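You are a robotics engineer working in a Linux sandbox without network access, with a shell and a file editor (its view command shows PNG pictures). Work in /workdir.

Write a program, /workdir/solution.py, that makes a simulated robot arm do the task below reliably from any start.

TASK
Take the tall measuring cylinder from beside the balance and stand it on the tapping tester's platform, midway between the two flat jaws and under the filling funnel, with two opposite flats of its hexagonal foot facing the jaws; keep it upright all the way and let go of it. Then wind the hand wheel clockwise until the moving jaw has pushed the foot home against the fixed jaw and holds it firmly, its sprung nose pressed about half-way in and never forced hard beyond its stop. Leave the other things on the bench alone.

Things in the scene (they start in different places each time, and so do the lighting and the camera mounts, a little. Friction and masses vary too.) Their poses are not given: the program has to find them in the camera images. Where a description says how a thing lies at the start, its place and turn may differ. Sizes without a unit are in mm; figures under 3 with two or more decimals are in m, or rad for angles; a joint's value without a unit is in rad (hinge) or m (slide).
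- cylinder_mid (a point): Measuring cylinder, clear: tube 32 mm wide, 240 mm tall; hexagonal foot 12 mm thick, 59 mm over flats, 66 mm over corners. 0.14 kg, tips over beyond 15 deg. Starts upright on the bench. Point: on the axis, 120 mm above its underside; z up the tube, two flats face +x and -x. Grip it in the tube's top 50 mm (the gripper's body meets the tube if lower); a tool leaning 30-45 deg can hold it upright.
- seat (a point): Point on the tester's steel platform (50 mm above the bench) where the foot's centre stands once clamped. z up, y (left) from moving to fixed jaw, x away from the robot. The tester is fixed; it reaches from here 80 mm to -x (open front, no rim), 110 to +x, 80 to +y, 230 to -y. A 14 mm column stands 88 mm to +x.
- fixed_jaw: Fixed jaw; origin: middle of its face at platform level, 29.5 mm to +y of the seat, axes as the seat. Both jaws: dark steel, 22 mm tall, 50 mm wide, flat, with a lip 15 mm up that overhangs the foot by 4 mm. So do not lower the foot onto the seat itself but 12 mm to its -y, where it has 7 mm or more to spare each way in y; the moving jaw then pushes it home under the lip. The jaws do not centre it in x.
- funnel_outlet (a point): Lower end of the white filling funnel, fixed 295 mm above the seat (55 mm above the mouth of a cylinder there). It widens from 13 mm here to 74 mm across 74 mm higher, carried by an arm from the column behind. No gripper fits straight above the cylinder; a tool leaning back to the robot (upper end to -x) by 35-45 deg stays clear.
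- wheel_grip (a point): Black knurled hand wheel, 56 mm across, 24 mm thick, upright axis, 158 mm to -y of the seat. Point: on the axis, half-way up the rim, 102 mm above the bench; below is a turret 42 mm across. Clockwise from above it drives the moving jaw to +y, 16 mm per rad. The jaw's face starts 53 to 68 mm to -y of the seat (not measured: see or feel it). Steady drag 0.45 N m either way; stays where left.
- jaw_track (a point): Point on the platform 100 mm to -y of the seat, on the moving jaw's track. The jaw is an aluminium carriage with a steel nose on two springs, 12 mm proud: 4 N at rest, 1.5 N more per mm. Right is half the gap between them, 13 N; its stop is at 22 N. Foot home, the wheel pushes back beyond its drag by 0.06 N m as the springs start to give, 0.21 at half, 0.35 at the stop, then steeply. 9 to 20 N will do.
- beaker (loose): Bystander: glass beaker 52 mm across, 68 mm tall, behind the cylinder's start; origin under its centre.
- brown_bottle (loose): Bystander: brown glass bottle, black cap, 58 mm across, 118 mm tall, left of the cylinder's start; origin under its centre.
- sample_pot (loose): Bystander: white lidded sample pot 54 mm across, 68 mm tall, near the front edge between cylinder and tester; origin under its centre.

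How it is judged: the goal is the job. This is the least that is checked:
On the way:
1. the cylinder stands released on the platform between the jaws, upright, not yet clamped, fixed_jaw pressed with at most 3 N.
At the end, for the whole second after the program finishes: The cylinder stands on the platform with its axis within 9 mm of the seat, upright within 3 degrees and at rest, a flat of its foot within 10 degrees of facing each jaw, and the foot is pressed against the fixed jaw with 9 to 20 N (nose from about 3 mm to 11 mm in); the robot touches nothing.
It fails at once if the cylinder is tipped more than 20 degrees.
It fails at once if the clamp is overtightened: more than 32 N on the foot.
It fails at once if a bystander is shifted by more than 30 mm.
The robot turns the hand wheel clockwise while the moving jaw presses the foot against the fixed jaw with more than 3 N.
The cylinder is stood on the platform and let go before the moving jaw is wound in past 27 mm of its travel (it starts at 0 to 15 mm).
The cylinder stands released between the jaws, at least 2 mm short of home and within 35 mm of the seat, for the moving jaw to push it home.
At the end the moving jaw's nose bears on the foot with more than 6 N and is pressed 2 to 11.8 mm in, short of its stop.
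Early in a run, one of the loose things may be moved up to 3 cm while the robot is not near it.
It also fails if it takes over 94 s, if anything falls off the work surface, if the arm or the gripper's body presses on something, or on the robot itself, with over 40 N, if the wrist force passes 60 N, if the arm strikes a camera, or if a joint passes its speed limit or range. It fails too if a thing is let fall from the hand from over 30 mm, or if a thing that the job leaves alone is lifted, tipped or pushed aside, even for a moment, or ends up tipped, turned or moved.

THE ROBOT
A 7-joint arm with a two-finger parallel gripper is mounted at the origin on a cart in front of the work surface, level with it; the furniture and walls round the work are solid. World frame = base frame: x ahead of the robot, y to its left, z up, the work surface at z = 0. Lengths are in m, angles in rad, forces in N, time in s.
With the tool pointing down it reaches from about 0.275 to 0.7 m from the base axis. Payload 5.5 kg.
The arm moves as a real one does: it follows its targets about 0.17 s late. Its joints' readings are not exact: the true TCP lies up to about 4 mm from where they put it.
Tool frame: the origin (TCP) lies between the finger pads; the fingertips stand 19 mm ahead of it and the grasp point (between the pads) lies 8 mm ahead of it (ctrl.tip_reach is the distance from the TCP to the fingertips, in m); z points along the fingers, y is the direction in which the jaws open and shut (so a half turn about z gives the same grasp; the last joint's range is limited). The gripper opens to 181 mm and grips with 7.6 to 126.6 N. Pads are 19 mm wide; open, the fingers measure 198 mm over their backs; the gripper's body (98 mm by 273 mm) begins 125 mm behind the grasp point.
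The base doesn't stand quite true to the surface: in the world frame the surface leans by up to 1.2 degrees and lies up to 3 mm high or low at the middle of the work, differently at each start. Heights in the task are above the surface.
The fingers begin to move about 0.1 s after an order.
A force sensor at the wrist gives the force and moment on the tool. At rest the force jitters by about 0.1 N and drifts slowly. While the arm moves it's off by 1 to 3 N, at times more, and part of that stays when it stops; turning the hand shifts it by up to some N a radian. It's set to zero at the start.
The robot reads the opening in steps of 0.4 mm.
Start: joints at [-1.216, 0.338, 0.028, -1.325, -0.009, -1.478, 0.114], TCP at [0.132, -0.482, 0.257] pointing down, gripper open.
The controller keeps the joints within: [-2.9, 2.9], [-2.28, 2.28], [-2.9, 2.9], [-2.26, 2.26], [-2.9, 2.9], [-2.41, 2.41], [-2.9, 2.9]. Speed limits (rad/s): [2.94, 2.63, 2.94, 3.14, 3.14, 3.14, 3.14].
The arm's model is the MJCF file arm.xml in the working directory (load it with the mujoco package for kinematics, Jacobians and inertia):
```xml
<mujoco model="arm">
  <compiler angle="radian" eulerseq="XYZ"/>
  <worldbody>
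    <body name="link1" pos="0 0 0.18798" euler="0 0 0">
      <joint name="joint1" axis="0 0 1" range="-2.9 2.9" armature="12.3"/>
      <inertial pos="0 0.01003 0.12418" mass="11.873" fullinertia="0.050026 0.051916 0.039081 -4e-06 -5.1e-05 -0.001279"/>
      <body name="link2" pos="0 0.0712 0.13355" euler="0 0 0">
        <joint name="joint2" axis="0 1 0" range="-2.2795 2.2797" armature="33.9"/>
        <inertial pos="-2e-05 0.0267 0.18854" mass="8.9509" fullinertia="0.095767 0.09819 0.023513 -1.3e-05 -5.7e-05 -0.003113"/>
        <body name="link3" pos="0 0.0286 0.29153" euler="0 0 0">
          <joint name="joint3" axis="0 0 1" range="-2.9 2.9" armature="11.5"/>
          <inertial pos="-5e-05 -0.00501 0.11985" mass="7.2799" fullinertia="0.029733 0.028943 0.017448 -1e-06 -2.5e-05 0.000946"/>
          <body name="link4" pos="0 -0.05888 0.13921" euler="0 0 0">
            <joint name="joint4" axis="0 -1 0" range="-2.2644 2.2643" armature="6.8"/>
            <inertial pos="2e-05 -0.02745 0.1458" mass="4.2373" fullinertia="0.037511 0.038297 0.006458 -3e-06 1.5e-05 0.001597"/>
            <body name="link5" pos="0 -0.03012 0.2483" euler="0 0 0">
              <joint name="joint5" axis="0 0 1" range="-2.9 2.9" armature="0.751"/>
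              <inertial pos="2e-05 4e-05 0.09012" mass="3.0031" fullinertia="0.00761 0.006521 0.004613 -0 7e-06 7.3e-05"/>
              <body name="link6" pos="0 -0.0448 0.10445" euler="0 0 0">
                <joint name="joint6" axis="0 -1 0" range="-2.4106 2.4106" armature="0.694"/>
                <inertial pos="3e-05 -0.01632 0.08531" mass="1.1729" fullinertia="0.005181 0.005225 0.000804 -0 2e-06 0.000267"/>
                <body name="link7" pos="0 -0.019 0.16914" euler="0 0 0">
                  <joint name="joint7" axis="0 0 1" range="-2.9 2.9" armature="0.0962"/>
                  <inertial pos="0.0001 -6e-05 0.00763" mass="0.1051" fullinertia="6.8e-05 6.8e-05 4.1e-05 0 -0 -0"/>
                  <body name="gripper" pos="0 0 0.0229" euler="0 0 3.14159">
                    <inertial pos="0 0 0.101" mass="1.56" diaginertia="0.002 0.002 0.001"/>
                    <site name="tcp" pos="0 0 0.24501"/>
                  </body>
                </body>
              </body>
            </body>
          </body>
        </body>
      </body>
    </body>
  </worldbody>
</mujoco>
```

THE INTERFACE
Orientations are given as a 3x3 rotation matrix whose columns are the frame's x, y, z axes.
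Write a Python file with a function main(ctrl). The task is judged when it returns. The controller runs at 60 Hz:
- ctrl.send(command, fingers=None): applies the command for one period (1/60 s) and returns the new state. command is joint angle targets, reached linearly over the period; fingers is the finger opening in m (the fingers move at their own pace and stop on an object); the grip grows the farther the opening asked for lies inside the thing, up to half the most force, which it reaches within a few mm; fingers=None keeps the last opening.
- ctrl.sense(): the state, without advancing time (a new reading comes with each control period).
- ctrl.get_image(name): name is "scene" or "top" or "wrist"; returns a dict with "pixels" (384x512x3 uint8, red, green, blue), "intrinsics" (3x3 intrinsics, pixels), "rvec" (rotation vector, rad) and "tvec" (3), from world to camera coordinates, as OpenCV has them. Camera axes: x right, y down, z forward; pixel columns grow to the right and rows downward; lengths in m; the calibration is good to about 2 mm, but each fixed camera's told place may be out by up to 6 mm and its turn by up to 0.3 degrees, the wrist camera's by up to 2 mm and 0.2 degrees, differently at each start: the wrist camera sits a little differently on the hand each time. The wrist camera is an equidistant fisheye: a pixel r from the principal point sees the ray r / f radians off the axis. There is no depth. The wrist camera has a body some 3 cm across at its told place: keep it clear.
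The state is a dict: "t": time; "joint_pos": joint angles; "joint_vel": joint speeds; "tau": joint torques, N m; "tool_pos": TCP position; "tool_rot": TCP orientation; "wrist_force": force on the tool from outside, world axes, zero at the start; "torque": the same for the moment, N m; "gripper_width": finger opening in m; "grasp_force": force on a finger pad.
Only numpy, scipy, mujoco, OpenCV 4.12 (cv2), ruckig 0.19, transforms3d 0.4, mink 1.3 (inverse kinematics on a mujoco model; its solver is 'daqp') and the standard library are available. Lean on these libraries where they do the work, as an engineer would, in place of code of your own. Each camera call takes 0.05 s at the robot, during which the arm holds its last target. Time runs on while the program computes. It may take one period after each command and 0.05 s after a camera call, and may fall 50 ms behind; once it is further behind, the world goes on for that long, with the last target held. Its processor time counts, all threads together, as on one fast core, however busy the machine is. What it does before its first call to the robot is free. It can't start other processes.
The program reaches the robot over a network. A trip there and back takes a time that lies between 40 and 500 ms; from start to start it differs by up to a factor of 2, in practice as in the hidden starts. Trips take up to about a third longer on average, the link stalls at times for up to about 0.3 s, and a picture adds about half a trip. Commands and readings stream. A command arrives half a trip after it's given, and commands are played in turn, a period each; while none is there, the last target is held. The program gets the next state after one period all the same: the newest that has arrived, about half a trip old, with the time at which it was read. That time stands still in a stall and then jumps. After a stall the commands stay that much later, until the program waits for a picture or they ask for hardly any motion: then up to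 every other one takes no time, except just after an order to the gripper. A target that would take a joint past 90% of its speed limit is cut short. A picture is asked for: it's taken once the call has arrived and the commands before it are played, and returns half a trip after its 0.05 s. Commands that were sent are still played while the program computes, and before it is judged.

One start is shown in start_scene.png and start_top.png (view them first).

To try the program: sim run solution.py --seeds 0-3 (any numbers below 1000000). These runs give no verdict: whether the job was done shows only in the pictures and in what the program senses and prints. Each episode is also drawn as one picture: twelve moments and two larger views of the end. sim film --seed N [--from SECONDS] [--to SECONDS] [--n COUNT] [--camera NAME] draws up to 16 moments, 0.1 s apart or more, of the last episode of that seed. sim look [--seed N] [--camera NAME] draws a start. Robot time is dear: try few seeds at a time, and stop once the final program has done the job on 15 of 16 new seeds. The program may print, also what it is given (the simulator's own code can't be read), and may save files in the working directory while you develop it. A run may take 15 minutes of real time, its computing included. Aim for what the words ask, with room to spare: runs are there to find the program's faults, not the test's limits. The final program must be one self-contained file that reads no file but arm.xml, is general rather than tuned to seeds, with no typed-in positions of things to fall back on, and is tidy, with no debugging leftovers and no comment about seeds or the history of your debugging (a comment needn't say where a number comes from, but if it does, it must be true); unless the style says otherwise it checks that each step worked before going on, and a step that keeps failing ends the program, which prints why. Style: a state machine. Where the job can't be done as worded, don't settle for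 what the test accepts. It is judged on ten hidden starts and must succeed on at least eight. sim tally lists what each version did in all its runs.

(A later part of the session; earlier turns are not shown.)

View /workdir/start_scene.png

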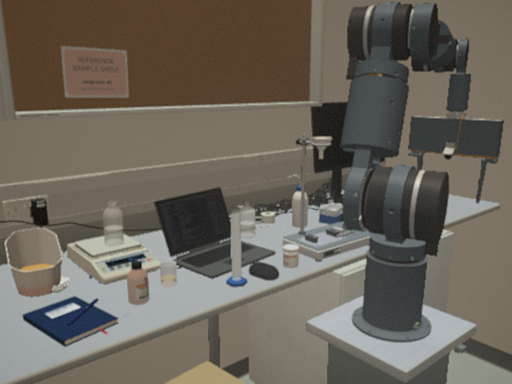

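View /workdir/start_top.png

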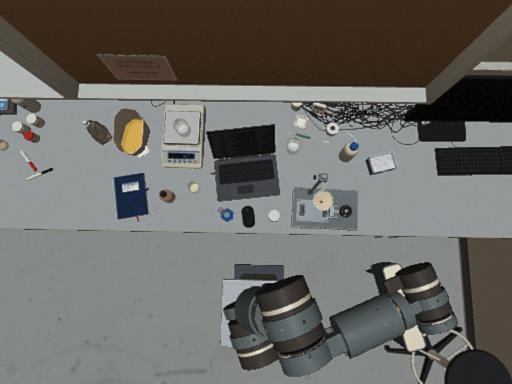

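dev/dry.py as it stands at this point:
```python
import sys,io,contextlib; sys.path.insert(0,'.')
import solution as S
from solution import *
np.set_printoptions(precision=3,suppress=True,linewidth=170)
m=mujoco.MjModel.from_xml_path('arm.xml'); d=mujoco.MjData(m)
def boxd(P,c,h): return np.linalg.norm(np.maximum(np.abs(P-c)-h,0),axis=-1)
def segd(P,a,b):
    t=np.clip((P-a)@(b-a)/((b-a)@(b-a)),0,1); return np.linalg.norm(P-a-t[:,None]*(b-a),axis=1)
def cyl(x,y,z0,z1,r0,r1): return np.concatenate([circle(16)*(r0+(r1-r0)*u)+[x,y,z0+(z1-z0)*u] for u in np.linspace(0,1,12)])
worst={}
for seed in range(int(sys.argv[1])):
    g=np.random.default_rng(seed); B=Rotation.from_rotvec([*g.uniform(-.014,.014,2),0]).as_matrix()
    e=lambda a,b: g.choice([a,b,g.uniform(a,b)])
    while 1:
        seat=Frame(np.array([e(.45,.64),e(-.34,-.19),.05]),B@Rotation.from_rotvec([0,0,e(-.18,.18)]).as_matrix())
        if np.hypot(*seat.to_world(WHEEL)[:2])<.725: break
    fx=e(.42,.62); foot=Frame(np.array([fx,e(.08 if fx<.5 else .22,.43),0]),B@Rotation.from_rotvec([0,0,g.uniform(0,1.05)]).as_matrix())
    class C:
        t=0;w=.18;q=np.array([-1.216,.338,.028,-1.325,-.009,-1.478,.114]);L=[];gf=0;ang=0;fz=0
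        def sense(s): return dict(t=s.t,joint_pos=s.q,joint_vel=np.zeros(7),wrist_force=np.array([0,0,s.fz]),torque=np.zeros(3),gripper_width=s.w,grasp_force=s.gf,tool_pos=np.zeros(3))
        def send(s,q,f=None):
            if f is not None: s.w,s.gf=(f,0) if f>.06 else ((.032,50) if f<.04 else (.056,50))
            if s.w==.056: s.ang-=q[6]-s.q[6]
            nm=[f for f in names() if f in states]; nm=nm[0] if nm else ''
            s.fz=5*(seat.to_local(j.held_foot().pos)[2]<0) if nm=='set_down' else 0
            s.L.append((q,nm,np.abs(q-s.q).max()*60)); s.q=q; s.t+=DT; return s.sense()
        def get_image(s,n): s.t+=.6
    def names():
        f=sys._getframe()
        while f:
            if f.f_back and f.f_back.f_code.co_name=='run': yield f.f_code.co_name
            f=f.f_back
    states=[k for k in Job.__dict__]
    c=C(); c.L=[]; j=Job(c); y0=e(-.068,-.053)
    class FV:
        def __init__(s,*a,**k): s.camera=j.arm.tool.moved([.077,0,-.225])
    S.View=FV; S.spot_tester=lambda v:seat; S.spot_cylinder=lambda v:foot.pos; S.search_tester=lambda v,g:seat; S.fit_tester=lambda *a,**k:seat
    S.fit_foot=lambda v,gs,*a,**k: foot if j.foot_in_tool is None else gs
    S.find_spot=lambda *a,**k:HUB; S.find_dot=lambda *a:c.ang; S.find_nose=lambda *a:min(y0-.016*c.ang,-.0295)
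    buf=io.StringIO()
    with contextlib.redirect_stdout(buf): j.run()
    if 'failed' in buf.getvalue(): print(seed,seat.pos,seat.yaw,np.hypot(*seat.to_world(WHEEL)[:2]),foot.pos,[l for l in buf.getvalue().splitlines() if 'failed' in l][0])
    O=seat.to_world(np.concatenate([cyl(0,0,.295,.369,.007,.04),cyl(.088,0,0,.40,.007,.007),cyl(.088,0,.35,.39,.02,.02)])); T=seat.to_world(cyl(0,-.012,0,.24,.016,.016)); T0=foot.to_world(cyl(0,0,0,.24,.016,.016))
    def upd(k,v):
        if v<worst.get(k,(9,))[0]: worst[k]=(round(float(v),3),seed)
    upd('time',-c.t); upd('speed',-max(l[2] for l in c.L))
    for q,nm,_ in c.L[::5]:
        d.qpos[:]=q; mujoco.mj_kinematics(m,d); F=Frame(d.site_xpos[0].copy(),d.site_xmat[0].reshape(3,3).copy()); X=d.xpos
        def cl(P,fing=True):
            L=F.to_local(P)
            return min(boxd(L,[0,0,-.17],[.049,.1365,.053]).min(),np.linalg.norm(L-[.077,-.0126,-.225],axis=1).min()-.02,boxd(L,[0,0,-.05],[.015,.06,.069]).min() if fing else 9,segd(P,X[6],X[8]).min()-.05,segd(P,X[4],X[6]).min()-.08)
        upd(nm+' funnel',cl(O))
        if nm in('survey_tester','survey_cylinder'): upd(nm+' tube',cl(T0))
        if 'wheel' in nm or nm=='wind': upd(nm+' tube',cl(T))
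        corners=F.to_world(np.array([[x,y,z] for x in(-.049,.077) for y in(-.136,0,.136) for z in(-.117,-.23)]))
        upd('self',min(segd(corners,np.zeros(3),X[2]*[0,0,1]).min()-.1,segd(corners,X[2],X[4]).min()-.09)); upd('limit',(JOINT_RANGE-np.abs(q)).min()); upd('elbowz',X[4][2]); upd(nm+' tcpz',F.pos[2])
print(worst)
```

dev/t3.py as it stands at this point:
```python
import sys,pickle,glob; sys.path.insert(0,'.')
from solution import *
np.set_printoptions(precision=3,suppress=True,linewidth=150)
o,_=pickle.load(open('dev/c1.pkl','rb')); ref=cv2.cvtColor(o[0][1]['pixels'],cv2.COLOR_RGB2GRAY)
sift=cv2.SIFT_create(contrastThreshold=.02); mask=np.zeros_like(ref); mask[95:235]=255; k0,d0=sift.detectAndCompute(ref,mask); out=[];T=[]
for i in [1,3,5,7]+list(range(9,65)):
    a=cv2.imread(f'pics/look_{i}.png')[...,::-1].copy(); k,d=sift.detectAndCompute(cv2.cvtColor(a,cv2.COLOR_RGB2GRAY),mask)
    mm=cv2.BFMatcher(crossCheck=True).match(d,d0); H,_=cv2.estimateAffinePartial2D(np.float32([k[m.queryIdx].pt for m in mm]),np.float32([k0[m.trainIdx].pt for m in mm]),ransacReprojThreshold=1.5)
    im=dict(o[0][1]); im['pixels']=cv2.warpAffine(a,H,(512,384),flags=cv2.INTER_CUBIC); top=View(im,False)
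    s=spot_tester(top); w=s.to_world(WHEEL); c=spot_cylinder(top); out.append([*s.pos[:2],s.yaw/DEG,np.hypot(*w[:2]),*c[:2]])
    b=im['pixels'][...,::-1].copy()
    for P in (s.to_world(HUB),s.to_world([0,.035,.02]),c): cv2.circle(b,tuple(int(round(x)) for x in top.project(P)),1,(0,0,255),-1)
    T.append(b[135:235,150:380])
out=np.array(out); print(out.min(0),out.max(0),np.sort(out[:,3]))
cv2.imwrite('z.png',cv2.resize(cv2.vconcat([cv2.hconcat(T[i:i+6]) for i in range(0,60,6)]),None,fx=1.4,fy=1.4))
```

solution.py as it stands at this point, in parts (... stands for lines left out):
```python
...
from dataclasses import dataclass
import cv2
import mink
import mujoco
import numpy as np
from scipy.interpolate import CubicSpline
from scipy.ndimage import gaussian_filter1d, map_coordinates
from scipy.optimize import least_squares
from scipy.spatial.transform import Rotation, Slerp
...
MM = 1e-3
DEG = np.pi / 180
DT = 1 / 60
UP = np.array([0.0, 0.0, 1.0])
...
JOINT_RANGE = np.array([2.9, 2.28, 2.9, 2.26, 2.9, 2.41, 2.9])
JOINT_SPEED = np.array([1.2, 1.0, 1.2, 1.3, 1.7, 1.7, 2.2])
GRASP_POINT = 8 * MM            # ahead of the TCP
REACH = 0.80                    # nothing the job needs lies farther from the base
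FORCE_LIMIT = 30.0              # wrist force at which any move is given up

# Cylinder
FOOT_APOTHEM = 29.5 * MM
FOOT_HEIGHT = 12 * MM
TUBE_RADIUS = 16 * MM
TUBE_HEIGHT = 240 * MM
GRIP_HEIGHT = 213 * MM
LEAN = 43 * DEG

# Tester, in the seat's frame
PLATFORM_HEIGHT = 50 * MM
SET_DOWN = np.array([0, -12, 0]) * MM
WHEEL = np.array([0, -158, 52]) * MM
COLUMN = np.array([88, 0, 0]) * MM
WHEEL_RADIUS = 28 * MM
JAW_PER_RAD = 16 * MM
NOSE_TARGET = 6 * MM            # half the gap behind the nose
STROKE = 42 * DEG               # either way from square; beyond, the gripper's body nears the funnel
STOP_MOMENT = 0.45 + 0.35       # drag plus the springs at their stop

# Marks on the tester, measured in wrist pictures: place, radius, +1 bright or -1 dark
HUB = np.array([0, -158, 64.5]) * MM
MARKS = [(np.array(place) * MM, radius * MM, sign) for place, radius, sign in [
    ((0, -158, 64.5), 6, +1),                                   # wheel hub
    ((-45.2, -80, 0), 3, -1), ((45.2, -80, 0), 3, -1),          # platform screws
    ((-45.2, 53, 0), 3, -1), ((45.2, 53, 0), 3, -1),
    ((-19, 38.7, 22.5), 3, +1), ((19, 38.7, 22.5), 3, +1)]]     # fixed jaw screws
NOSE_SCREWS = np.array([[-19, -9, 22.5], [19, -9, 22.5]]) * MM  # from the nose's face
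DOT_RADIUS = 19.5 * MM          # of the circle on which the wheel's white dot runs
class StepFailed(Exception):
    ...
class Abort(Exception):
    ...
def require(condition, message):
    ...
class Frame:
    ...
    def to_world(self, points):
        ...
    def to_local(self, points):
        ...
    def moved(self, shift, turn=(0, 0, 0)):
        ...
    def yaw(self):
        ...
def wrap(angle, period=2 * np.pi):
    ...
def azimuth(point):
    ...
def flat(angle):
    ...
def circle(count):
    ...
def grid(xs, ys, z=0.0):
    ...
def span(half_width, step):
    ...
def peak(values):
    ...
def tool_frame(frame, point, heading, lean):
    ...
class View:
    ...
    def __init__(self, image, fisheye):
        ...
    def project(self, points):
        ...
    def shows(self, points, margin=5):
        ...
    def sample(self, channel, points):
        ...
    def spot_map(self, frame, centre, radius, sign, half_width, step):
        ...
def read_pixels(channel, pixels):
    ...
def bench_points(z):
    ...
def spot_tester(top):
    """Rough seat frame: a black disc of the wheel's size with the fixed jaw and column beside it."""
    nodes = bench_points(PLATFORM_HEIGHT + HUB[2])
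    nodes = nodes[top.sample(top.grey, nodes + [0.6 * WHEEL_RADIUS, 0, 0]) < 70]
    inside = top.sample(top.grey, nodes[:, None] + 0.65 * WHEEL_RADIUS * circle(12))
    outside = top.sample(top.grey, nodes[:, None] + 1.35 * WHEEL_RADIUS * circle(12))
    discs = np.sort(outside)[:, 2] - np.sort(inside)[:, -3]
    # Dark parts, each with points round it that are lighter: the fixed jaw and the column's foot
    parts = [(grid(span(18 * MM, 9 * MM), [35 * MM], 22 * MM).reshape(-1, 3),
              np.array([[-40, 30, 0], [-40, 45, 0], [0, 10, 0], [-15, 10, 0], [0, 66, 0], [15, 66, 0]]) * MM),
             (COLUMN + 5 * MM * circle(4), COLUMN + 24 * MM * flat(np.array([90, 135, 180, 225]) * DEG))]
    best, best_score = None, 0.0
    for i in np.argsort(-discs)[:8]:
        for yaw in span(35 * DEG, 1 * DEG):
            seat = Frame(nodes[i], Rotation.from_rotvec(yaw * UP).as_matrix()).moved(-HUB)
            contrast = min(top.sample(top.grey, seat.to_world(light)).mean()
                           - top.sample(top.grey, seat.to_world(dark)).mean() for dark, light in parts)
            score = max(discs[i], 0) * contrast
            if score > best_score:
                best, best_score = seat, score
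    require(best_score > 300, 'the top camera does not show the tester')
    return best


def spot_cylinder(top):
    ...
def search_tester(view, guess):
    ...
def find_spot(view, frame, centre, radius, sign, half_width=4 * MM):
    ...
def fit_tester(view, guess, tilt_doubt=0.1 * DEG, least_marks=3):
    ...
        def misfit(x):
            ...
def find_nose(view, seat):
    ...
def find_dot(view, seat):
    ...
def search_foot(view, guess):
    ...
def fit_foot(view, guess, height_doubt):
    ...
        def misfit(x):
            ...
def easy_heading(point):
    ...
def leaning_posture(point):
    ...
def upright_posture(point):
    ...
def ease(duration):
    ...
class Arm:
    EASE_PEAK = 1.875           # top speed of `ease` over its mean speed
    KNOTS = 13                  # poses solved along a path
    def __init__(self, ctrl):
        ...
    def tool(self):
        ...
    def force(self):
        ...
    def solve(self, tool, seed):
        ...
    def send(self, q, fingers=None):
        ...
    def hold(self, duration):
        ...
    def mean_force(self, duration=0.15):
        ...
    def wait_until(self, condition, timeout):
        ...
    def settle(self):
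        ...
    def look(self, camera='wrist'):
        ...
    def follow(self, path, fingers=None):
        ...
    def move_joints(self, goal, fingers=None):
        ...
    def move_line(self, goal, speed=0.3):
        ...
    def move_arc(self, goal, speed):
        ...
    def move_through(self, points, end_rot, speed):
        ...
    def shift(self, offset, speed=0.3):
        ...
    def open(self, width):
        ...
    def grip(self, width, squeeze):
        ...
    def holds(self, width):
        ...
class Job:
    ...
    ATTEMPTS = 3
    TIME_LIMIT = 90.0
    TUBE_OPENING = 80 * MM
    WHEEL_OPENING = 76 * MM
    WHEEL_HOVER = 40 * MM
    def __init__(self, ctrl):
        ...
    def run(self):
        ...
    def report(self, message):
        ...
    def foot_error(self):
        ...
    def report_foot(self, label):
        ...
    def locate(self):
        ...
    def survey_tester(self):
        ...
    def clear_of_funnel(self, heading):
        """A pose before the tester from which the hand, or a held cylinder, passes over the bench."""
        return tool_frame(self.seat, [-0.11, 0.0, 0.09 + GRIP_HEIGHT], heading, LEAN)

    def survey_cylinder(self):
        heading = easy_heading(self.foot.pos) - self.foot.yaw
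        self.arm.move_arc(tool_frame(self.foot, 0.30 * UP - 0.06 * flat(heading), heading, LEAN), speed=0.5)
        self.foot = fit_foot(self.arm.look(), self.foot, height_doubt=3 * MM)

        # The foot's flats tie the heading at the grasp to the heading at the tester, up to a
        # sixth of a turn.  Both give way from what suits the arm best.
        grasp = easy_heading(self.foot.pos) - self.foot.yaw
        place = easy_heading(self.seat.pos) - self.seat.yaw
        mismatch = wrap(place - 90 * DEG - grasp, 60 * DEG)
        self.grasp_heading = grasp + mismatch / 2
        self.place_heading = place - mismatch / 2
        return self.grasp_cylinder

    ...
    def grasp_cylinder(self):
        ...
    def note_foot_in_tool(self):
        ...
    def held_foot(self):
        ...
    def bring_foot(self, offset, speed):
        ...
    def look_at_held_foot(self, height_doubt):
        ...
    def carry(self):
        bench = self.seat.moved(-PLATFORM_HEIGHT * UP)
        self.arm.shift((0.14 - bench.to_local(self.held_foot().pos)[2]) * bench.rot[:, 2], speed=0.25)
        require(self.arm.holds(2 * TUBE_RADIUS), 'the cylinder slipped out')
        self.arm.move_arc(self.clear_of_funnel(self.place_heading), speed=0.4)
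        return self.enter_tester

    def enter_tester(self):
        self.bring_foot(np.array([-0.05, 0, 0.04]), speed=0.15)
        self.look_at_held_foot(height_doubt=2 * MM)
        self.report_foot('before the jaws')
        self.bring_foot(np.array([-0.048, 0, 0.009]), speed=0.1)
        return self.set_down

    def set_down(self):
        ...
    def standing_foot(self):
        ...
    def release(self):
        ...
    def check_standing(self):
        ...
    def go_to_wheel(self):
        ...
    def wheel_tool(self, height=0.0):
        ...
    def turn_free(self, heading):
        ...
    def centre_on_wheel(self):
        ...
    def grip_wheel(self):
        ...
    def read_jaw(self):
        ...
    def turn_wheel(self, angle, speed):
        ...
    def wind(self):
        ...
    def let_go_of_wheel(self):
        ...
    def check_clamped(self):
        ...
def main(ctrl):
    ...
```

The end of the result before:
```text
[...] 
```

```bash
cd /workdir; python - <<'E'
s=open('solution.py').read()
def rep(a,b):
    global s
    assert s.count(a)==1,a
    s=s.replace(a,b)
rep('''        """A pose before the tester from which the hand, or a held cylinder, passes over the bench."""
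        return tool_frame(self.seat, [-0.11, 0.0, 0.09 + GRIP_HEIGHT], heading, LEAN)''','''        """The pose before the tester at which the way across the bench begins and ends."""
        return tool_frame(self.seat, [-0.11, 0.0, TRAVEL_HEIGHT - PLATFORM_HEIGHT], heading, LEAN)''')
rep("LEAN = 43 * DEG\n","LEAN = 43 * DEG\nTRAVEL_HEIGHT = 0.42            # of the grasp point, for the gripper's body to pass over the funnel\n")
rep("tool_frame(self.foot, 0.30 * UP - 0.06 * flat(heading), heading, LEAN), speed=0.5)","tool_frame(self.foot, 0.36 * UP - 0.04 * flat(heading), heading, LEAN), speed=0.5)")
rep('''        bench = self.seat.moved(-PLATFORM_HEIGHT * UP)
        self.arm.shift((0.14 - bench.to_local(self.held_foot().pos)[2]) * bench.rot[:, 2], speed=0.25)
''','''        self.arm.move_line(tool_frame(self.foot, TRAVEL_HEIGHT * UP, self.grasp_heading, LEAN))
''')
rep("        self.bring_foot(np.array([-0.05, 0, 0.04]), speed=0.15)\n","        self.bring_foot(np.array([-0.095, 0, 0.055]), speed=0.25)\n        self.bring_foot(np.array([-0.05, 0, 0.035]), speed=0.15)\n")
open('solution.py','w').write(s)
s=open('dev/dry.py').read()
rep("    def upd(k,v):\n","    said=set()\n    def upd(k,v):\n        if 'funnel' in k and v<.014 and k not in said: said.add(k); print(seed,k,round(v,3),seat.pos,round(seat.yaw,2),foot.pos)\n")
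open('dev/dry.py','w').write(s)
s=open('dev/t3.py').read()
rep("    b=im['pixels']","    if abs(s.yaw)>.2: print(i,s.yaw); pickle.dump(im,open('dev/bad.pkl','wb')); cv2.imwrite('z2.png',cv2.resize(im['pixels'][130:230,270:380,::-1],None,fx=8,fy=8,interpolation=cv2.INTER_CUBIC))\n    b=im['pixels']")
open('dev/t3.py','w').write(s)
E
python dev/t3.py | head -4; python dev/dry.py 100
```

View /workdir/z2.png

```text
38 -0.20943951023931953
60 -0.47123889803846897
[  0.458  -0.334 -27.      0.596   0.426   0.096] [ 0.617 -0.202  8.     0.718  0.61   0.412] [0.596 0.611 0.622 0.627 0.63  0.634 0.637 0.637 0.639 0.641 0.643 0.644 0.645 0.646 0.647 0.651 0.651 0.655 0.656 0.657 0.661 0.662 0.666 0.668
 0.669 0.67  0.67  0.672 0.674 0.675 0.675 0.678 0.679 0.682 0.684 0.684 0.685 0.685 0.687 0.689 0.692 0.693 0.693 0.695 0.696 0.698 0.698 0.7
0 survey_cylinder funnel 0.013 [ 0.45 -0.34  0.05] 0.18 [0.62 0.43 0.  ]
0 carry funnel 0.013 [ 0.45 -0.34  0.05] 0.18 [0.62 0.43 0.  ]
1 survey_cylinder funnel 0.004 [ 0.477 -0.293  0.05 ] -0.18 [0.502 0.22  0.   ]
1 carry funnel 0.013 [ 0.477 -0.293  0.05 ] -0.18 [0.502 0.22  0.   ]
2 survey_cylinder funnel 0.011 [ 0.45 -0.34  0.05] 0.18 [0.45 0.43 0.  ]
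2 carry funnel 0.01 [ 0.45 -0.34  0.05] 0.18 [0.45 0.43 0.  ]
3 survey_cylinder funnel 0.0 [ 0.602 -0.19   0.05 ] 0.18 [0.62 0.22 0.  ]
3 carry funnel 0.006 [ 0.602 -0.19   0.05 ] 0.18 [0.62 0.22 0.  ]
4 survey_cylinder funnel 0.001 [ 0.483 -0.34   0.05 ] 0.18 [0.515 0.43  0.   ]
4 carry funnel 0.005 [ 0.483 -0.34   0.05 ] 0.18 [0.515 0.43  0.   ]
5 survey_cylinder funnel 0.013 [ 0.45 -0.19  0.05] 0.14 [0.498 0.43  0.   ]
5 carry funnel 0.006 [ 0.45 -0.19  0.05] 0.14 [0.498 0.43  0.   ]
6 survey_cylinder funnel 0.005 [ 0.513 -0.19   0.05 ] -0.18 [0.59 0.22 0.  ]
6 carry funnel 0.008 [ 0.513 -0.19   0.05 ] -0.18 [0.59 0.22 0.  ]
7 survey_cylinder funnel 0.004 [ 0.45 -0.34  0.05] 0.18 [0.476 0.08  0.   ]
7 carry funnel 0.002 [ 0.45 -0.34  0.05] 0.18 [0.476 0.08  0.   ]
8 survey_cylinder funnel 0.002 [ 0.45 -0.34  0.05] 0.11 [0.62 0.43 0.  ]
8 carry funnel 0.013 [ 0.45 -0.34  0.05] 0.11 [0.62 0.43 0.  ]
9 survey_cylinder funnel 0.001 [ 0.565 -0.233  0.05 ] 0.15 [0.604 0.226 0.   ]
9 carry funnel 0.004 [ 0.565 -0.233  0.05 ] 0.15 [0.604 0.226 0.   ]
10 survey_cylinder funnel 0.01 [ 0.61 -0.19  0.05] 0.12 [0.488 0.43  0.   ]
10 carry funnel 0.001 [ 0.61 -0.19  0.05] 0.12 [0.488 0.43  0.   ]
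11 survey_cylinder funnel 0.004 [ 0.45  -0.198  0.05 ] 0.18 [0.62 0.43 0.  ]
11 carry funnel 0.011 [ 0.45  -0.198  0.05 ] 0.18 [0.62 0.43 0.  ]
12 survey_cylinder funnel 0.009 [ 0.45 -0.34  0.05] -0.1 [0.443 0.08  0.   ]
12 carry funnel 0.008 [ 0.45 -0.34  0.05] -0.1 [0.443 0.08  0.   ]
13 survey_cylinder funnel 0.0 [ 0.45  -0.193  0.05 ] 0.18 [0.619 0.226 0.   ]
13 carry funnel 0.013 [ 0.45  -0.193  0.05 ] 0.18 [0.619 0.226 0.   ]
14 survey_cylinder funnel 0.01 [ 0.45 -0.19  0.05] -0.04 [0.62  0.357 0.   ]
14 carry funnel 0.011 [ 0.45 -0.19  0.05] -0.04 [0.62  0.357 0.   ]
15 survey_cylinder funnel 0.005 [ 0.45 -0.34  0.05] -0.13 [0.489 0.08  0.   ]
15 carry funnel 0.009 [ 0.45 -0.34  0.05] -0.13 [0.489 0.08  0.   ]
16 survey_cylinder funnel 0.012 [ 0.64 -0.19  0.05] -0.18 [0.591 0.22  0.   ]
16 carry funnel 0.01 [ 0.64 -0.19  0.05] -0.18 [0.591 0.22  0.   ]
17 survey_cylinder funnel 0.005 [ 0.556 -0.19   0.05 ] -0.04 [0.62 0.22 0.  ]
17 carry funnel 0.0 [ 0.556 -0.19   0.05 ] -0.04 [0.62 0.22 0.  ]
18 survey_cylinder funnel 0.01 [ 0.64 -0.19  0.05] -0.18 [0.567 0.407 0.   ]
18 carry funnel 0.009 [ 0.64 -0.19  0.05] -0.18 [0.567 0.407 0.   ]
19 survey_cylinder funnel 0.012 [ 0.502 -0.34   0.05 ] 0.08 [0.528 0.43  0.   ]
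19 carry funnel 0.004 [ 0.502 -0.34   0.05 ] 0.08 [0.528 0.43  0.   ]
20 [ 0.45 -0.19  0.05] -0.1799936298947936 0.5448896582188236 [0.42  0.323 0.   ]  11.6 s  carry failed: the tool cannot reach [ 0.336 -0.169  0.426]
20 survey_cylinder funnel 0.012 [ 0.45 -0.19  0.05] -0.18 [0.42  0.323 0.   ]
21 survey_cylinder funnel 0.013 [ 0.64  -0.196  0.05 ] -0.11 [0.62  0.264 0.   ]
21 carry funnel 0.004 [ 0.64  -0.196  0.05 ] -0.11 [0.62  0.264 0.   ]
22 survey_cylinder funnel 0.008 [ 0.45 -0.19  0.05] -0.18 [0.587 0.22  0.   ]
22 carry funnel 0.006 [ 0.45 -0.19  0.05] -0.18 [0.587 0.22  0.   ]
23 survey_cylinder funnel 0.0 [ 0.45  -0.233  0.05 ] 0.18 [0.62 0.22 0.  ]
23 carry funnel 0.013 [ 0.45  -0.233  0.05 ] 0.18 [0.62 0.22 0.  ]
24 survey_cylinder funnel 0.014 [ 0.45 -0.19  0.05] 0.18 [0.437 0.43  0.   ]
24 carry funnel 0.0 [ 0.45 -0.19  0.05] 0.18 [0.437 0.43  0.   ]
25 survey_cylinder funnel 0.014 [ 0.64 -0.19  0.05] -0.18 [0.577 0.22  0.   ]
25 carry funnel 0.009 [ 0.64 -0.19  0.05] -0.18 [0.577 0.22  0.   ]
26 survey_cylinder funnel 0.013 [ 0.45  -0.262  0.05 ] -0.11 [0.42 0.08 0.  ]
26 carry funnel 0.01 [ 0.45  -0.262  0.05 ] -0.11 [0.42 0.08 0.  ]
27 survey_cylinder funnel 0.011 [ 0.45  -0.296  0.05 ] -0.03 [0.62 0.41 0.  ]
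27 carry funnel 0.007 [ 0.45  -0.296  0.05 ] -0.03 [0.62 0.41 0.  ]
28 survey_cylinder funnel 0.005 [ 0.478 -0.19   0.05 ] 0.18 [0.42  0.247 0.   ]
28 carry funnel 0.0 [ 0.478 -0.19   0.05 ] 0.18 [0.42  0.247 0.   ]
29 survey_cylinder funnel 0.001 [ 0.567 -0.211  0.05 ] 0.18 [0.42 0.43 0.  ]
29 carry funnel 0.0 [ 0.567 -0.211  0.05 ] 0.18 [0.42 0.43 0.  ]
31 survey_cylinder funnel 0.008 [ 0.45 -0.19  0.05] -0.18 [0.42 0.43 0.  ]
31 carry funnel 0.011 [ 0.45 -0.19  0.05] -0.18 [0.42 0.43 0.  ]
32 survey_cylinder funnel 0.008 [ 0.45 -0.34  0.05] 0.17 [0.554 0.394 0.   ]
32 carry funnel 0.002 [ 0.45 -0.34  0.05] 0.17 [0.554 0.394 0.   ]
33 survey_cylinder funnel 0.012 [ 0.45 -0.34  0.05] -0.05 [0.529 0.262 0.   ]
33 carry funnel 0.004 [ 0.45 -0.34  0.05] -0.05 [0.529 0.262 0.   ]
34 survey_cylinder funnel 0.011 [ 0.45 -0.19  0.05] -0.18 [0.6  0.43 0.  ]
34 carry funnel 0.001 [ 0.45 -0.19  0.05] -0.18 [0.6  0.43 0.  ]
35 survey_cylinder funnel 0.001 [ 0.45  -0.325  0.05 ] 0.18 [0.62 0.43 0.  ]
35 carry funnel 0.005 [ 0.45  -0.325  0.05 ] 0.18 [0.62 0.43 0.  ]
36 survey_cylinder funnel 0.005 [ 0.62 -0.19  0.05] 0.0 [0.62 0.22 0.  ]
36 carry funnel 0.006 [ 0.62 -0.19  0.05] 0.0 [0.62 0.22 0.  ]
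37 survey_cylinder funnel 0.005 [ 0.463 -0.292  0.05 ] -0.02 [0.433 0.43  0.   ]
37 carry funnel 0.011 [ 0.463 -0.292  0.05 ] -0.02 [0.433 0.43  0.   ]
38 survey_cylinder funnel 0.001 [ 0.544 -0.274  0.05 ] 0.18 [0.435 0.315 0.   ]
38 carry funnel 0.002 [ 0.544 -0.274  0.05 ] 0.18 [0.435 0.315 0.   ]
39 survey_cylinder funnel 0.013 [ 0.45 -0.34  0.05] 0.1 [0.42 0.43 0.  ]
39 carry funnel 0.012 [ 0.45 -0.34  0.05] 0.1 [0.42 0.43 0.  ]
40 survey_cylinder funnel 0.007 [ 0.45 -0.34  0.05] 0.15 [0.62  0.346 0.   ]
40 carry funnel 0.0 [ 0.45 -0.34  0.05] 0.15 [0.62  0.346 0.   ]
41 survey_cylinder funnel 0.003 [ 0.45  -0.213  0.05 ] -0.05 [0.62 0.43 0.  ]
41 carry funnel 0.0 [ 0.45  -0.213  0.05 ] -0.05 [0.62 0.43 0.  ]
42 survey_cylinder funnel 0.009 [ 0.45  -0.326  0.05 ] 0.17 [0.577 0.247 0.   ]
42 carry funnel 0.001 [ 0.45  -0.326  0.05 ] 0.17 [0.577 0.247 0.   ]
43 survey_cylinder funnel 0.002 [ 0.45  -0.252  0.05 ] -0.1 [0.473 0.43  0.   ]
43 carry funnel 0.004 [ 0.45  -0.252  0.05 ] -0.1 [0.473 0.43  0.   ]
44 survey_cylinder funnel 0.012 [ 0.45  -0.316  0.05 ] -0.18 [0.42  0.317 0.   ]
44 carry funnel 0.005 [ 0.45  -0.316  0.05 ] -0.18 [0.42  0.317 0.   ]
45 survey_cylinder funnel 0.014 [ 0.563 -0.19   0.05 ] 0.05 [0.42  0.265 0.   ]
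45 carry funnel 0.013 [ 0.563 -0.19   0.05 ] 0.05 [0.42  0.265 0.   ]
46 survey_cylinder funnel 0.013 [ 0.45 -0.19  0.05] -0.15 [0.62 0.43 0.  ]
46 carry funnel 0.007 [ 0.45 -0.19  0.05] -0.15 [0.62 0.43 0.  ]
47 survey_cylinder funnel 0.013 [ 0.45 -0.34  0.05] -0.06 [0.42 0.43 0.  ]
47 carry funnel 0.002 [ 0.45 -0.34  0.05] -0.06 [0.42 0.43 0.  ]
48 survey_cylinder funnel 0.003 [ 0.45  -0.242  0.05 ] 0.18 [0.62  0.382 0.   ]
48 carry funnel 0.006 [ 0.45  -0.242  0.05 ] 0.18 [0.62  0.382 0.   ]
49 survey_cylinder funnel 0.011 [ 0.45 -0.19  0.05] -0.18 [0.62 0.43 0.  ]
49 carry funnel 0.004 [ 0.45 -0.19  0.05] -0.18 [0.62 0.43 0.  ]
50 survey_cylinder funnel 0.01 [ 0.45  -0.304  0.05 ] 0.05 [0.42 0.43 0.  ]
50 carry funnel 0.0 [ 0.45  -0.304  0.05 ] 0.05 [0.42 0.43 0.  ]
51 survey_cylinder funnel 0.004 [ 0.45 -0.34  0.05] 0.18 [0.567 0.22  0.   ]
51 carry funnel 0.009 [ 0.45 -0.34  0.05] 0.18 [0.567 0.22  0.   ]
52 survey_cylinder funnel 0.003 [ 0.45 -0.34  0.05] 0.18 [0.42  0.223 0.   ]
52 carry funnel 0.013 [ 0.45 -0.34  0.05] 0.18 [0.42  0.223 0.   ]
53 survey_cylinder funnel 0.009 [ 0.581 -0.19   0.05 ] -0.07 [0.42 0.43 0.  ]
53 carry funnel 0.008 [ 0.581 -0.19   0.05 ] -0.07 [0.42 0.43 0.  ]
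54 survey_cylinder funnel 0.007 [ 0.465 -0.19   0.05 ] -0.18 [0.446 0.404 0.   ]
54 carry funnel 0.008 [ 0.465 -0.19   0.05 ] -0.18 [0.446 0.404 0.   ]
55 survey_cylinder funnel 0.009 [ 0.491 -0.34   0.05 ] 0.18 [0.609 0.234 0.   ]
55 carry funnel 0.008 [ 0.491 -0.34   0.05 ] 0.18 [0.609 0.234 0.   ]
56 survey_cylinder funnel 0.011 [ 0.517 -0.19   0.05 ] -0.18 [0.62 0.43 0.  ]
56 carry funnel 0.007 [ 0.517 -0.19   0.05 ] -0.18 [0.62 0.43 0.  ]
57 survey_cylinder funnel 0.008 [ 0.454 -0.19   0.05 ] -0.18 [0.42 0.08 0.  ]
57 grasp_cylinder funnel 0.0 [ 0.454 -0.19   0.05 ] -0.18 [0.42 0.08 0.  ]
57 carry funnel 0.006 [ 0.454 -0.19   0.05 ] -0.18 [0.42 0.08 0.  ]
58 survey_cylinder funnel 0.011 [ 0.45  -0.261  0.05 ] 0.01 [0.474 0.228 0.   ]
58 carry funnel 0.013 [ 0.45  -0.261  0.05 ] 0.01 [0.474 0.228 0.   ]
59 survey_cylinder funnel 0.009 [ 0.472 -0.19   0.05 ] -0.12 [0.42  0.116 0.   ]
59 grasp_cylinder funnel 0.012 [ 0.472 -0.19   0.05 ] -0.12 [0.42  0.116 0.   ]
59 carry funnel 0.004 [ 0.472 -0.19   0.05 ] -0.12 [0.42  0.116 0.   ]
60 survey_cylinder funnel 0.001 [ 0.46  -0.211  0.05 ] -0.18 [0.618 0.43  0.   ]
60 carry funnel 0.009 [ 0.46  -0.211  0.05 ] -0.18 [0.618 0.43  0.   ]
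61 survey_cylinder funnel 0.006 [ 0.64 -0.19  0.05] -0.09 [0.62  0.396 0.   ]
61 carry funnel 0.004 [ 0.64 -0.19  0.05] -0.09 [0.62  0.396 0.   ]
62 survey_cylinder funnel 0.001 [ 0.45 -0.34  0.05] -0.18 [0.62 0.43 0.  ]
62 carry funnel 0.002 [ 0.45 -0.34  0.05] -0.18 [0.62 0.43 0.  ]
63 survey_cylinder funnel 0.009 [ 0.64 -0.19  0.05] -0.18 [0.62 0.22 0.  ]
63 carry funnel 0.013 [ 0.64 -0.19  0.05] -0.18 [0.62 0.22 0.  ]
64 survey_cylinder funnel 0.007 [ 0.45 -0.34  0.05] 0.18 [0.545 0.252 0.   ]
64 carry funnel 0.003 [ 0.45 -0.34  0.05] 0.18 [0.545 0.252 0.   ]
65 survey_cylinder funnel 0.005 [ 0.521 -0.34   0.05 ] -0.18 [0.42 0.43 0.  ]
65 carry funnel 0.004 [ 0.521 -0.34   0.05 ] -0.18 [0.42 0.43 0.  ]
66 survey_cylinder funnel 0.01 [ 0.464 -0.19   0.05 ] 0.18 [0.42 0.43 0.  ]
66 carry funnel 0.0 [ 0.464 -0.19   0.05 ] 0.18 [0.42 0.43 0.  ]
67 survey_cylinder funnel 0.007 [ 0.45 -0.34  0.05] -0.1 [0.422 0.379 0.   ]
67 carry funnel 0.002 [ 0.45 -0.34  0.05] -0.1 [0.422 0.379 0.   ]
69 survey_cylinder funnel 0.013 [ 0.45  -0.232  0.05 ] 0.18 [0.585 0.22  0.   ]
69 carry funnel 0.011 [ 0.45  -0.232  0.05 ] 0.18 [0.585 0.22  0.   ]
70 survey_cylinder funnel 0.008 [ 0.45  -0.229  0.05 ] 0.18 [0.42 0.08 0.  ]
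70 grasp_cylinder funnel 0.014 [ 0.45  -0.229  0.05 ] 0.18 [0.42 0.08 0.  ]
70 carry funnel 0.005 [ 0.45  -0.229  0.05 ] 0.18 [0.42 0.08 0.  ]
71 survey_cylinder funnel 0.009 [ 0.64 -0.19  0.05] -0.16 [0.62 0.22 0.  ]
71 carry funnel 0.007 [ 0.64 -0.19  0.05] -0.16 [0.62 0.22 0.  ]
72 survey_cylinder funnel 0.006 [ 0.45 -0.34  0.05] 0.18 [0.62 0.22 0.  ]
72 carry funnel 0.002 [ 0.45 -0.34  0.05] 0.18 [0.62 0.22 0.  ]
73 carry funnel 0.013 [ 0.501 -0.307  0.05 ] -0.18 [0.454 0.08  0.   ]
74 survey_cylinder funnel 0.002 [ 0.45  -0.195  0.05 ] 0.01 [0.612 0.43  0.   ]
74 carry funnel 0.005 [ 0.45  -0.195  0.05 ] 0.01 [0.612 0.43  0.   ]
75 survey_cylinder funnel 0.005 [ 0.606 -0.19   0.05 ] 0.18 [0.62  0.263 0.   ]
75 carry funnel 0.006 [ 0.606 -0.19   0.05 ] 0.18 [0.62  0.263 0.   ]
76 survey_cylinder funnel 0.012 [ 0.45 -0.34  0.05] -0.18 [0.42 0.43 0.  ]
76 carry funnel 0.013 [ 0.45 -0.34  0.05] -0.18 [0.42 0.43 0.  ]
77 survey_cylinder funnel 0.013 [ 0.496 -0.19   0.05 ] -0.18 [0.438 0.08  0.   ]
77 grasp_cylinder funnel 0.01 [ 0.496 -0.19   0.05 ] -0.18 [0.438 0.08  0.   ]
77 carry funnel 0.006 [ 0.496 -0.19   0.05 ] -0.18 [0.438 0.08  0.   ]
78 survey_cylinder funnel 0.01 [ 0.45  -0.284  0.05 ] 0.18 [0.62 0.43 0.  ]
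78 carry funnel 0.013 [ 0.45  -0.284  0.05 ] 0.18 [0.62 0.43 0.  ]
79 survey_cylinder funnel 0.001 [ 0.45 -0.34  0.05] -0.18 [0.62 0.43 0.  ]
79 carry funnel 0.003 [ 0.45 -0.34  0.05] -0.18 [0.62 0.43 0.  ]
80 survey_cylinder funnel 0.014 [ 0.64 -0.19  0.05] -0.18 [0.62 0.22 0.  ]
80 carry funnel 0.005 [ 0.64 -0.19  0.05] -0.18 [0.62 0.22 0.  ]
81 survey_cylinder funnel 0.01 [ 0.64 -0.19  0.05] -0.18 [0.62  0.278 0.   ]
81 carry funnel 0.009 [ 0.64 -0.19  0.05] -0.18 [0.62  0.278 0.   ]
82 survey_cylinder funnel 0.006 [ 0.491 -0.279  0.05 ] 0.18 [0.42 0.43 0.  ]
82 carry funnel 0.0 [ 0.491 -0.279  0.05 ] 0.18 [0.42 0.43 0.  ]
83 survey_cylinder funnel 0.011 [ 0.527 -0.284  0.05 ] 0.18 [0.533 0.304 0.   ]
83 carry funnel 0.009 [ 0.527 -0.284  0.05 ] 0.18 [0.533 0.304 0.   ]
84 survey_cylinder funnel 0.011 [ 0.64 -0.19  0.05] -0.05 [0.486 0.43  0.   ]
84 carry funnel 0.009 [ 0.64 -0.19  0.05] -0.05 [0.486 0.43  0.   ]
86 survey_cylinder funnel 0.007 [ 0.45 -0.19  0.05] -0.18 [0.446 0.221 0.   ]
86 carry funnel 0.009 [ 0.45 -0.19  0.05] -0.18 [0.446 0.221 0.   ]
87 survey_cylinder funnel 0.012 [ 0.483 -0.19   0.05 ] -0.11 [0.62 0.43 0.  ]
87 carry funnel 0.002 [ 0.483 -0.19   0.05 ] -0.11 [0.62 0.43 0.  ]
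89 survey_cylinder funnel 0.014 [ 0.45 -0.34  0.05] -0.18 [0.552 0.43  0.   ]
89 carry funnel 0.013 [ 0.45 -0.34  0.05] -0.18 [0.552 0.43  0.   ]
90 survey_cylinder funnel 0.012 [ 0.45 -0.19  0.05] 0.18 [0.591 0.22  0.   ]
90 carry funnel 0.0 [ 0.45 -0.19  0.05] 0.18 [0.591 0.22  0.   ]
91 survey_cylinder funnel 0.002 [ 0.45 -0.34  0.05] 0.18 [0.62 0.32 0.  ]
91 carry funnel 0.012 [ 0.45 -0.34  0.05] 0.18 [0.62 0.32 0.  ]
93 survey_cylinder funnel 0.004 [ 0.45 -0.19  0.05] -0.18 [0.508 0.38  0.   ]
93 carry funnel 0.002 [ 0.45 -0.19  0.05] -0.18 [0.508 0.38  0.   ]
94 survey_cylinder funnel 0.008 [ 0.478 -0.218  0.05 ] 0.11 [0.495 0.23  0.   ]
94 carry funnel 0.008 [ 0.478 -0.218  0.05 ] 0.11 [0.495 0.23  0.   ]
95 carry funnel 0.013 [ 0.64 -0.19  0.05] -0.18 [0.42 0.43 0.  ]
96 survey_cylinder funnel 0.01 [ 0.554 -0.19   0.05 ] -0.18 [0.42 0.43 0.  ]
96 carry funnel 0.012 [ 0.554 -0.19   0.05 ] -0.18 [0.42 0.43 0.  ]
97 survey_cylinder funnel 0.005 [ 0.45  -0.287  0.05 ] 0.16 [0.42 0.43 0.  ]
97 carry funnel 0.006 [ 0.45  -0.287  0.05 ] 0.16 [0.42 0.43 0.  ]
98 survey_cylinder funnel 0.001 [ 0.45 -0.34  0.05] 0.18 [0.42 0.08 0.  ]
98 carry funnel 0.0 [ 0.45 -0.34  0.05] 0.18 [0.42 0.08 0.  ]
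{'time': (-57.7, 1), 'speed': (-2.2, 62), 'locate funnel': (0.162, 72), 'self': (0.079, 70), 'limit': (0.04, 1), 'elbowz': (0.527, 84), 'locate tcpz': (0.258, 99), 'survey_tester funnel': (0.031, 20), 'survey_tester tube': (0.236, 68), 'survey_tester tcpz': (0.22, 80), 'survey_cylinder funnel': (0.0, 0), 'survey_cylinder tube': (0.096, 34), 'survey_cylinder tcpz': (0.356, 34), 'grasp_cylinder funnel': (0.0, 57), 'grasp_cylinder tcpz': (0.219, 99), 'carry funnel': (0.0, 0), 'carry tcpz': (0.219, 99), 'enter_tester funnel': (0.018, 57), 'enter_tester tcpz': (0.277, 0), 'set_down funnel': (0.014, 32), 'set_down tcpz': (0.269, 99), 'release funnel': (0.017, 32), 'release tcpz': (0.269, 99), 'check_standing funnel': (0.077, 2), 'check_standing tcpz': (0.287, 31), 'go_to_wheel funnel': (0.028, 32), 'go_to_wheel tube': (0.034, 32), 'go_to_wheel tcpz': (0.218, 80), 'centre_on_wheel funnel': (0.029, 96), 'centre_on_wheel tube': (0.044, 99), 'centre_on_wheel tcpz': (0.11, 98), 'grip_wheel funnel': (0.029, 96), 'grip_wheel tube': (0.044, 99), 'grip_wheel tcpz': (0.11, 98), 'wind funnel': (0.029, 96), 'wind tube': (0.044, 99), 'wind tcpz': (0.11, 98), 'let_go_of_wheel funnel': (0.034, 98), 'let_go_of_wheel tube': (0.044, 89), 'let_go_of_wheel tcpz': (0.11, 93), 'check_clamped funnel': (0.036, 99), 'check_clamped tcpz': (0.15, 98)}
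```

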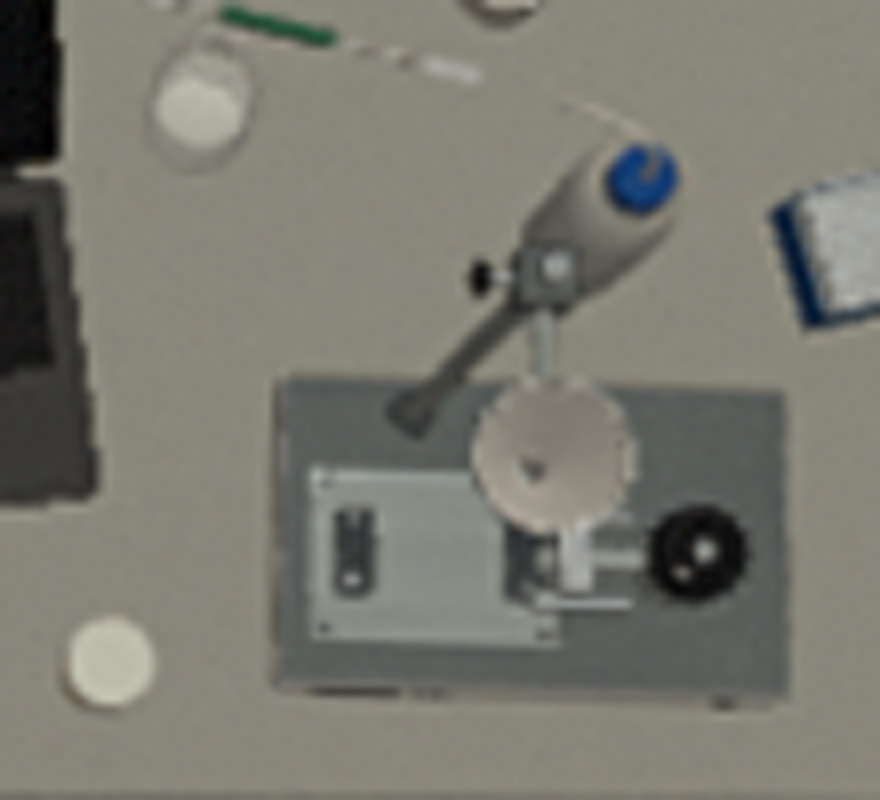

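```bash
cd /workdir; python - <<'E'
s=open('solution.py').read()
def rep(a,b):
    global s
    assert s.count(a)==1,a
    s=s.replace(a,b)
a=s.index("    # Dark parts, each"); b=s.index("    require(best_score > 300")
s=s[:a]+'''    sides = [(DECK[i] + np.linspace(0.1, 0.9, 15)[:, None] * (DECK[i - 1] - DECK[i]),
              np.cross(UP, DECK[i - 1] - DECK[i]) / np.linalg.norm(DECK[i - 1] - DECK[i])) for i in range(4)]
    outline = np.array([[points + 7 * MM * k * normal for points, normal in sides] for k in (-1, 1)])
    jaw = grid(span(18 * MM, 9 * MM), [35 * MM], 22 * MM).reshape(-1, 3)
    platform = np.array([[-40, 30, 0], [-40, 45, 0], [-35, 0, 0], [-15, 10, 0], [0, 10, 0]]) * MM
    best, best_score = None, 0.0
    for i in np.argsort(-discs)[:8]:
        for yaw in span(35 * DEG, 1 * DEG):
            seat = Frame(nodes[i], Rotation.from_rotvec(yaw * UP).as_matrix()).moved(-HUB)
            steps = np.diff(top.sample(top.grey, seat.to_world(outline)), axis=0)[0]
            edges = np.abs(np.percentile(steps, [25, 75], axis=1)).min(0).mean()
            contrast = (top.sample(top.grey, seat.to_world(platform)).mean()
                        - top.sample(top.grey, seat.to_world(jaw)).mean())
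            score = max(discs[i], 0) * (contrast + 2 * edges)
            if score > best_score:
                best, best_score = seat, score
'''+s[b:]
rep("COLUMN = np.array([88, 0, 0]) * MM\n","DECK = np.array([[-80, 80, 0], [110, 80, 0], [110, -230, 0], [-80, -230, 0]]) * MM\n")
rep("the fixed jaw and column beside it.","the deck and the fixed jaw round it.")
rep("[-0.11, 0.0, TRAVEL","[-0.105, 0.055, TRAVEL")
rep("TRAVEL_HEIGHT = 0.42 ","TRAVEL_HEIGHT = 0.45 ")
rep("tool_frame(self.foot, 0.36 * UP - 0.04 * flat(heading)","tool_frame(self.foot, 0.39 * UP - 0.03 * flat(heading)")
open('solution.py','w').write(s)
s=open('dev/dry.py').read()
rep("        upd(nm+' funnel',cl(O))\n","        upd(nm+' funnel',cl(O))\n        if nm in('carry','enter_tester'): upd(nm+' heldtube funnel',segd(O,F.pos+[0,0,.02],F.pos-[0,0,.21]).min()-.016)\n")
open('dev/dry.py','w').write(s)
E
python dev/t3.py | head -4; python dev/dry.py 100 | tail -40
```

```text
[ 0.456 -0.335 -8.     0.591  0.426  0.096] [ 0.615 -0.195  9.     0.717  0.61   0.412] [0.591 0.606 0.622 0.627 0.633 0.633 0.636 0.636 0.637 0.639 0.641 0.642 0.643 0.644 0.645 0.646 0.651 0.655 0.656 0.658 0.66  0.663 0.665 0.666
 0.668 0.669 0.67  0.67  0.671 0.672 0.672 0.674 0.676 0.678 0.679 0.682 0.684 0.685 0.686 0.687 0.69  0.69  0.693 0.696 0.696 0.696 0.698 0.698
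 0.699 0.699 0.7   0.7   0.707 0.708 0.709 0.712 0.713 0.714 0.715 0.717]
51 carry funnel 0.014 [ 0.45 -0.34  0.05] 0.18 [0.567 0.22  0.   ]
54 [ 0.465 -0.19   0.05 ] -0.17999659693900746 0.5566967334367127 [0.446 0.404 0.   ]  14.5 s  carry failed: the tool cannot reach [ 0.393 -0.087  0.455]
54 survey_tester funnel 0.014 [ 0.465 -0.19   0.05 ] -0.18 [0.446 0.404 0.   ]
55 survey_cylinder funnel 0.012 [ 0.491 -0.34   0.05 ] 0.18 [0.609 0.234 0.   ]
55 carry funnel 0.014 [ 0.491 -0.34   0.05 ] 0.18 [0.609 0.234 0.   ]
57 survey_tester funnel 0.013 [ 0.454 -0.19   0.05 ] -0.18 [0.42 0.08 0.  ]
57 grasp_cylinder funnel 0.006 [ 0.454 -0.19   0.05 ] -0.18 [0.42 0.08 0.  ]
57 carry funnel 0.009 [ 0.454 -0.19   0.05 ] -0.18 [0.42 0.08 0.  ]
57 enter_tester funnel 0.012 [ 0.454 -0.19   0.05 ] -0.18 [0.42 0.08 0.  ]
59 [ 0.472 -0.19   0.05 ] -0.12229206261053704 0.5709294807867411 [0.42  0.116 0.   ]  12.3 s  carry failed: the tool cannot reach [ 0.382 -0.108  0.457]
60 survey_cylinder funnel 0.012 [ 0.46  -0.211  0.05 ] -0.18 [0.618 0.43  0.   ]
60 enter_tester funnel 0.011 [ 0.46  -0.211  0.05 ] -0.18 [0.618 0.43  0.   ]
63 enter_tester funnel 0.012 [ 0.64 -0.19  0.05] -0.18 [0.62 0.22 0.  ]
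64 survey_cylinder funnel 0.011 [ 0.45 -0.34  0.05] 0.18 [0.545 0.252 0.   ]
64 carry funnel 0.013 [ 0.45 -0.34  0.05] 0.18 [0.545 0.252 0.   ]
66 survey_cylinder funnel 0.013 [ 0.464 -0.19   0.05 ] 0.18 [0.42 0.43 0.  ]
67 [ 0.45 -0.34  0.05] -0.09956624285723951 0.6597265547709444 [0.422 0.379 0.   ]  12.8 s  carry failed: the tool cannot reach [ 0.341 -0.273  0.455]
69 survey_cylinder funnel 0.011 [ 0.45  -0.232  0.05 ] 0.18 [0.585 0.22  0.   ]
69 carry funnel 0.013 [ 0.45  -0.232  0.05 ] 0.18 [0.585 0.22  0.   ]
71 enter_tester funnel 0.013 [ 0.64 -0.19  0.05] -0.16 [0.62 0.22 0.  ]
72 survey_cylinder funnel 0.009 [ 0.45 -0.34  0.05] 0.18 [0.62 0.22 0.  ]
72 carry funnel 0.013 [ 0.45 -0.34  0.05] 0.18 [0.62 0.22 0.  ]
74 [ 0.45  -0.195  0.05 ] 0.005221440324952944 0.572737922374055 [0.612 0.43  0.   ]  13.1 s  carry failed: the tool cannot reach [ 0.38  -0.127  0.456]
74 survey_cylinder funnel 0.01 [ 0.45  -0.195  0.05 ] 0.01 [0.612 0.43  0.   ]
77 grasp_cylinder funnel 0.008 [ 0.496 -0.19   0.05 ] -0.18 [0.438 0.08  0.   ]
77 enter_tester funnel 0.014 [ 0.496 -0.19   0.05 ] -0.18 [0.438 0.08  0.   ]
78 survey_cylinder funnel 0.006 [ 0.45  -0.284  0.05 ] 0.18 [0.62 0.43 0.  ]
78 carry funnel 0.014 [ 0.45  -0.284  0.05 ] 0.18 [0.62 0.43 0.  ]
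81 enter_tester funnel 0.013 [ 0.64 -0.19  0.05] -0.18 [0.62  0.278 0.   ]
86 survey_tester funnel 0.013 [ 0.45 -0.19  0.05] -0.18 [0.446 0.221 0.   ]
86 enter_tester funnel 0.012 [ 0.45 -0.19  0.05] -0.18 [0.446 0.221 0.   ]
87 survey_cylinder funnel 0.013 [ 0.483 -0.19   0.05 ] -0.11 [0.62 0.43 0.  ]
87 enter_tester funnel 0.014 [ 0.483 -0.19   0.05 ] -0.11 [0.62 0.43 0.  ]
90 survey_cylinder funnel 0.008 [ 0.45 -0.19  0.05] 0.18 [0.591 0.22  0.   ]
90 carry funnel 0.014 [ 0.45 -0.19  0.05] 0.18 [0.591 0.22  0.   ]
91 survey_cylinder funnel 0.008 [ 0.45 -0.34  0.05] 0.18 [0.62 0.32 0.  ]
91 carry funnel 0.014 [ 0.45 -0.34  0.05] 0.18 [0.62 0.32 0.  ]
93 survey_tester funnel 0.013 [ 0.45 -0.19  0.05] -0.18 [0.508 0.38  0.   ]
93 enter_tester funnel 0.014 [ 0.45 -0.19  0.05] -0.18 [0.508 0.38  0.   ]
{'time': (-63.267, 45), 'speed': (-2.199, 78), 'locate funnel': (0.162, 72), 'self': (0.073, 98), 'limit': (-0.082, 45), 'elbowz': (0.527, 84), 'locate tcpz': (0.258, 99), 'survey_tester funnel': (0.011, 34), 'survey_tester tube': (0.219, 68), 'survey_tester tcpz': (0.22, 80), 'survey_cylinder funnel': (0.0, 13), 'survey_cylinder tube': (0.123, 34), 'survey_cylinder tcpz': (0.386, 34), 'grasp_cylinder funnel': (0.0, 57), 'grasp_cylinder tcpz': (0.219, 99), 'carry funnel': (0.007, 57), 'carry heldtube funnel': (0.026, 11), 'carry tcpz': (0.219, 98), 'enter_tester funnel': (0.01, 57), 'enter_tester heldtube funnel': (0.037, 22), 'enter_tester tcpz': (0.277, 9), 'set_down funnel': (0.015, 98), 'set_down tcpz': (0.269, 99), 'release funnel': (0.018, 98), 'release tcpz': (0.269, 99), 'check_standing funnel': (0.078, 98), 'check_standing tcpz': (0.287, 46), 'go_to_wheel funnel': (0.031, 98), 'go_to_wheel tube': (0.036, 98), 'go_to_wheel tcpz': (0.218, 80), 'centre_on_wheel funnel': (0.029, 96), 'centre_on_wheel tube': (0.044, 99), 'centre_on_wheel tcpz': (0.11, 98), 'grip_wheel funnel': (0.029, 96), 'grip_wheel tube': (0.044, 99), 'grip_wheel tcpz': (0.11, 98), 'wind funnel':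 (0.029, 96), 'wind tube': (0.044, 99), 'wind tcpz': (0.11, 98), 'let_go_of_wheel funnel': (0.034, 98), 'let_go_of_wheel tube': (0.044, 89), 'let_go_of_wheel tcpz': (0.11, 98), 'check_clamped funnel': (0.036, 99), 'check_clamped tcpz': (0.15, 98)}
```

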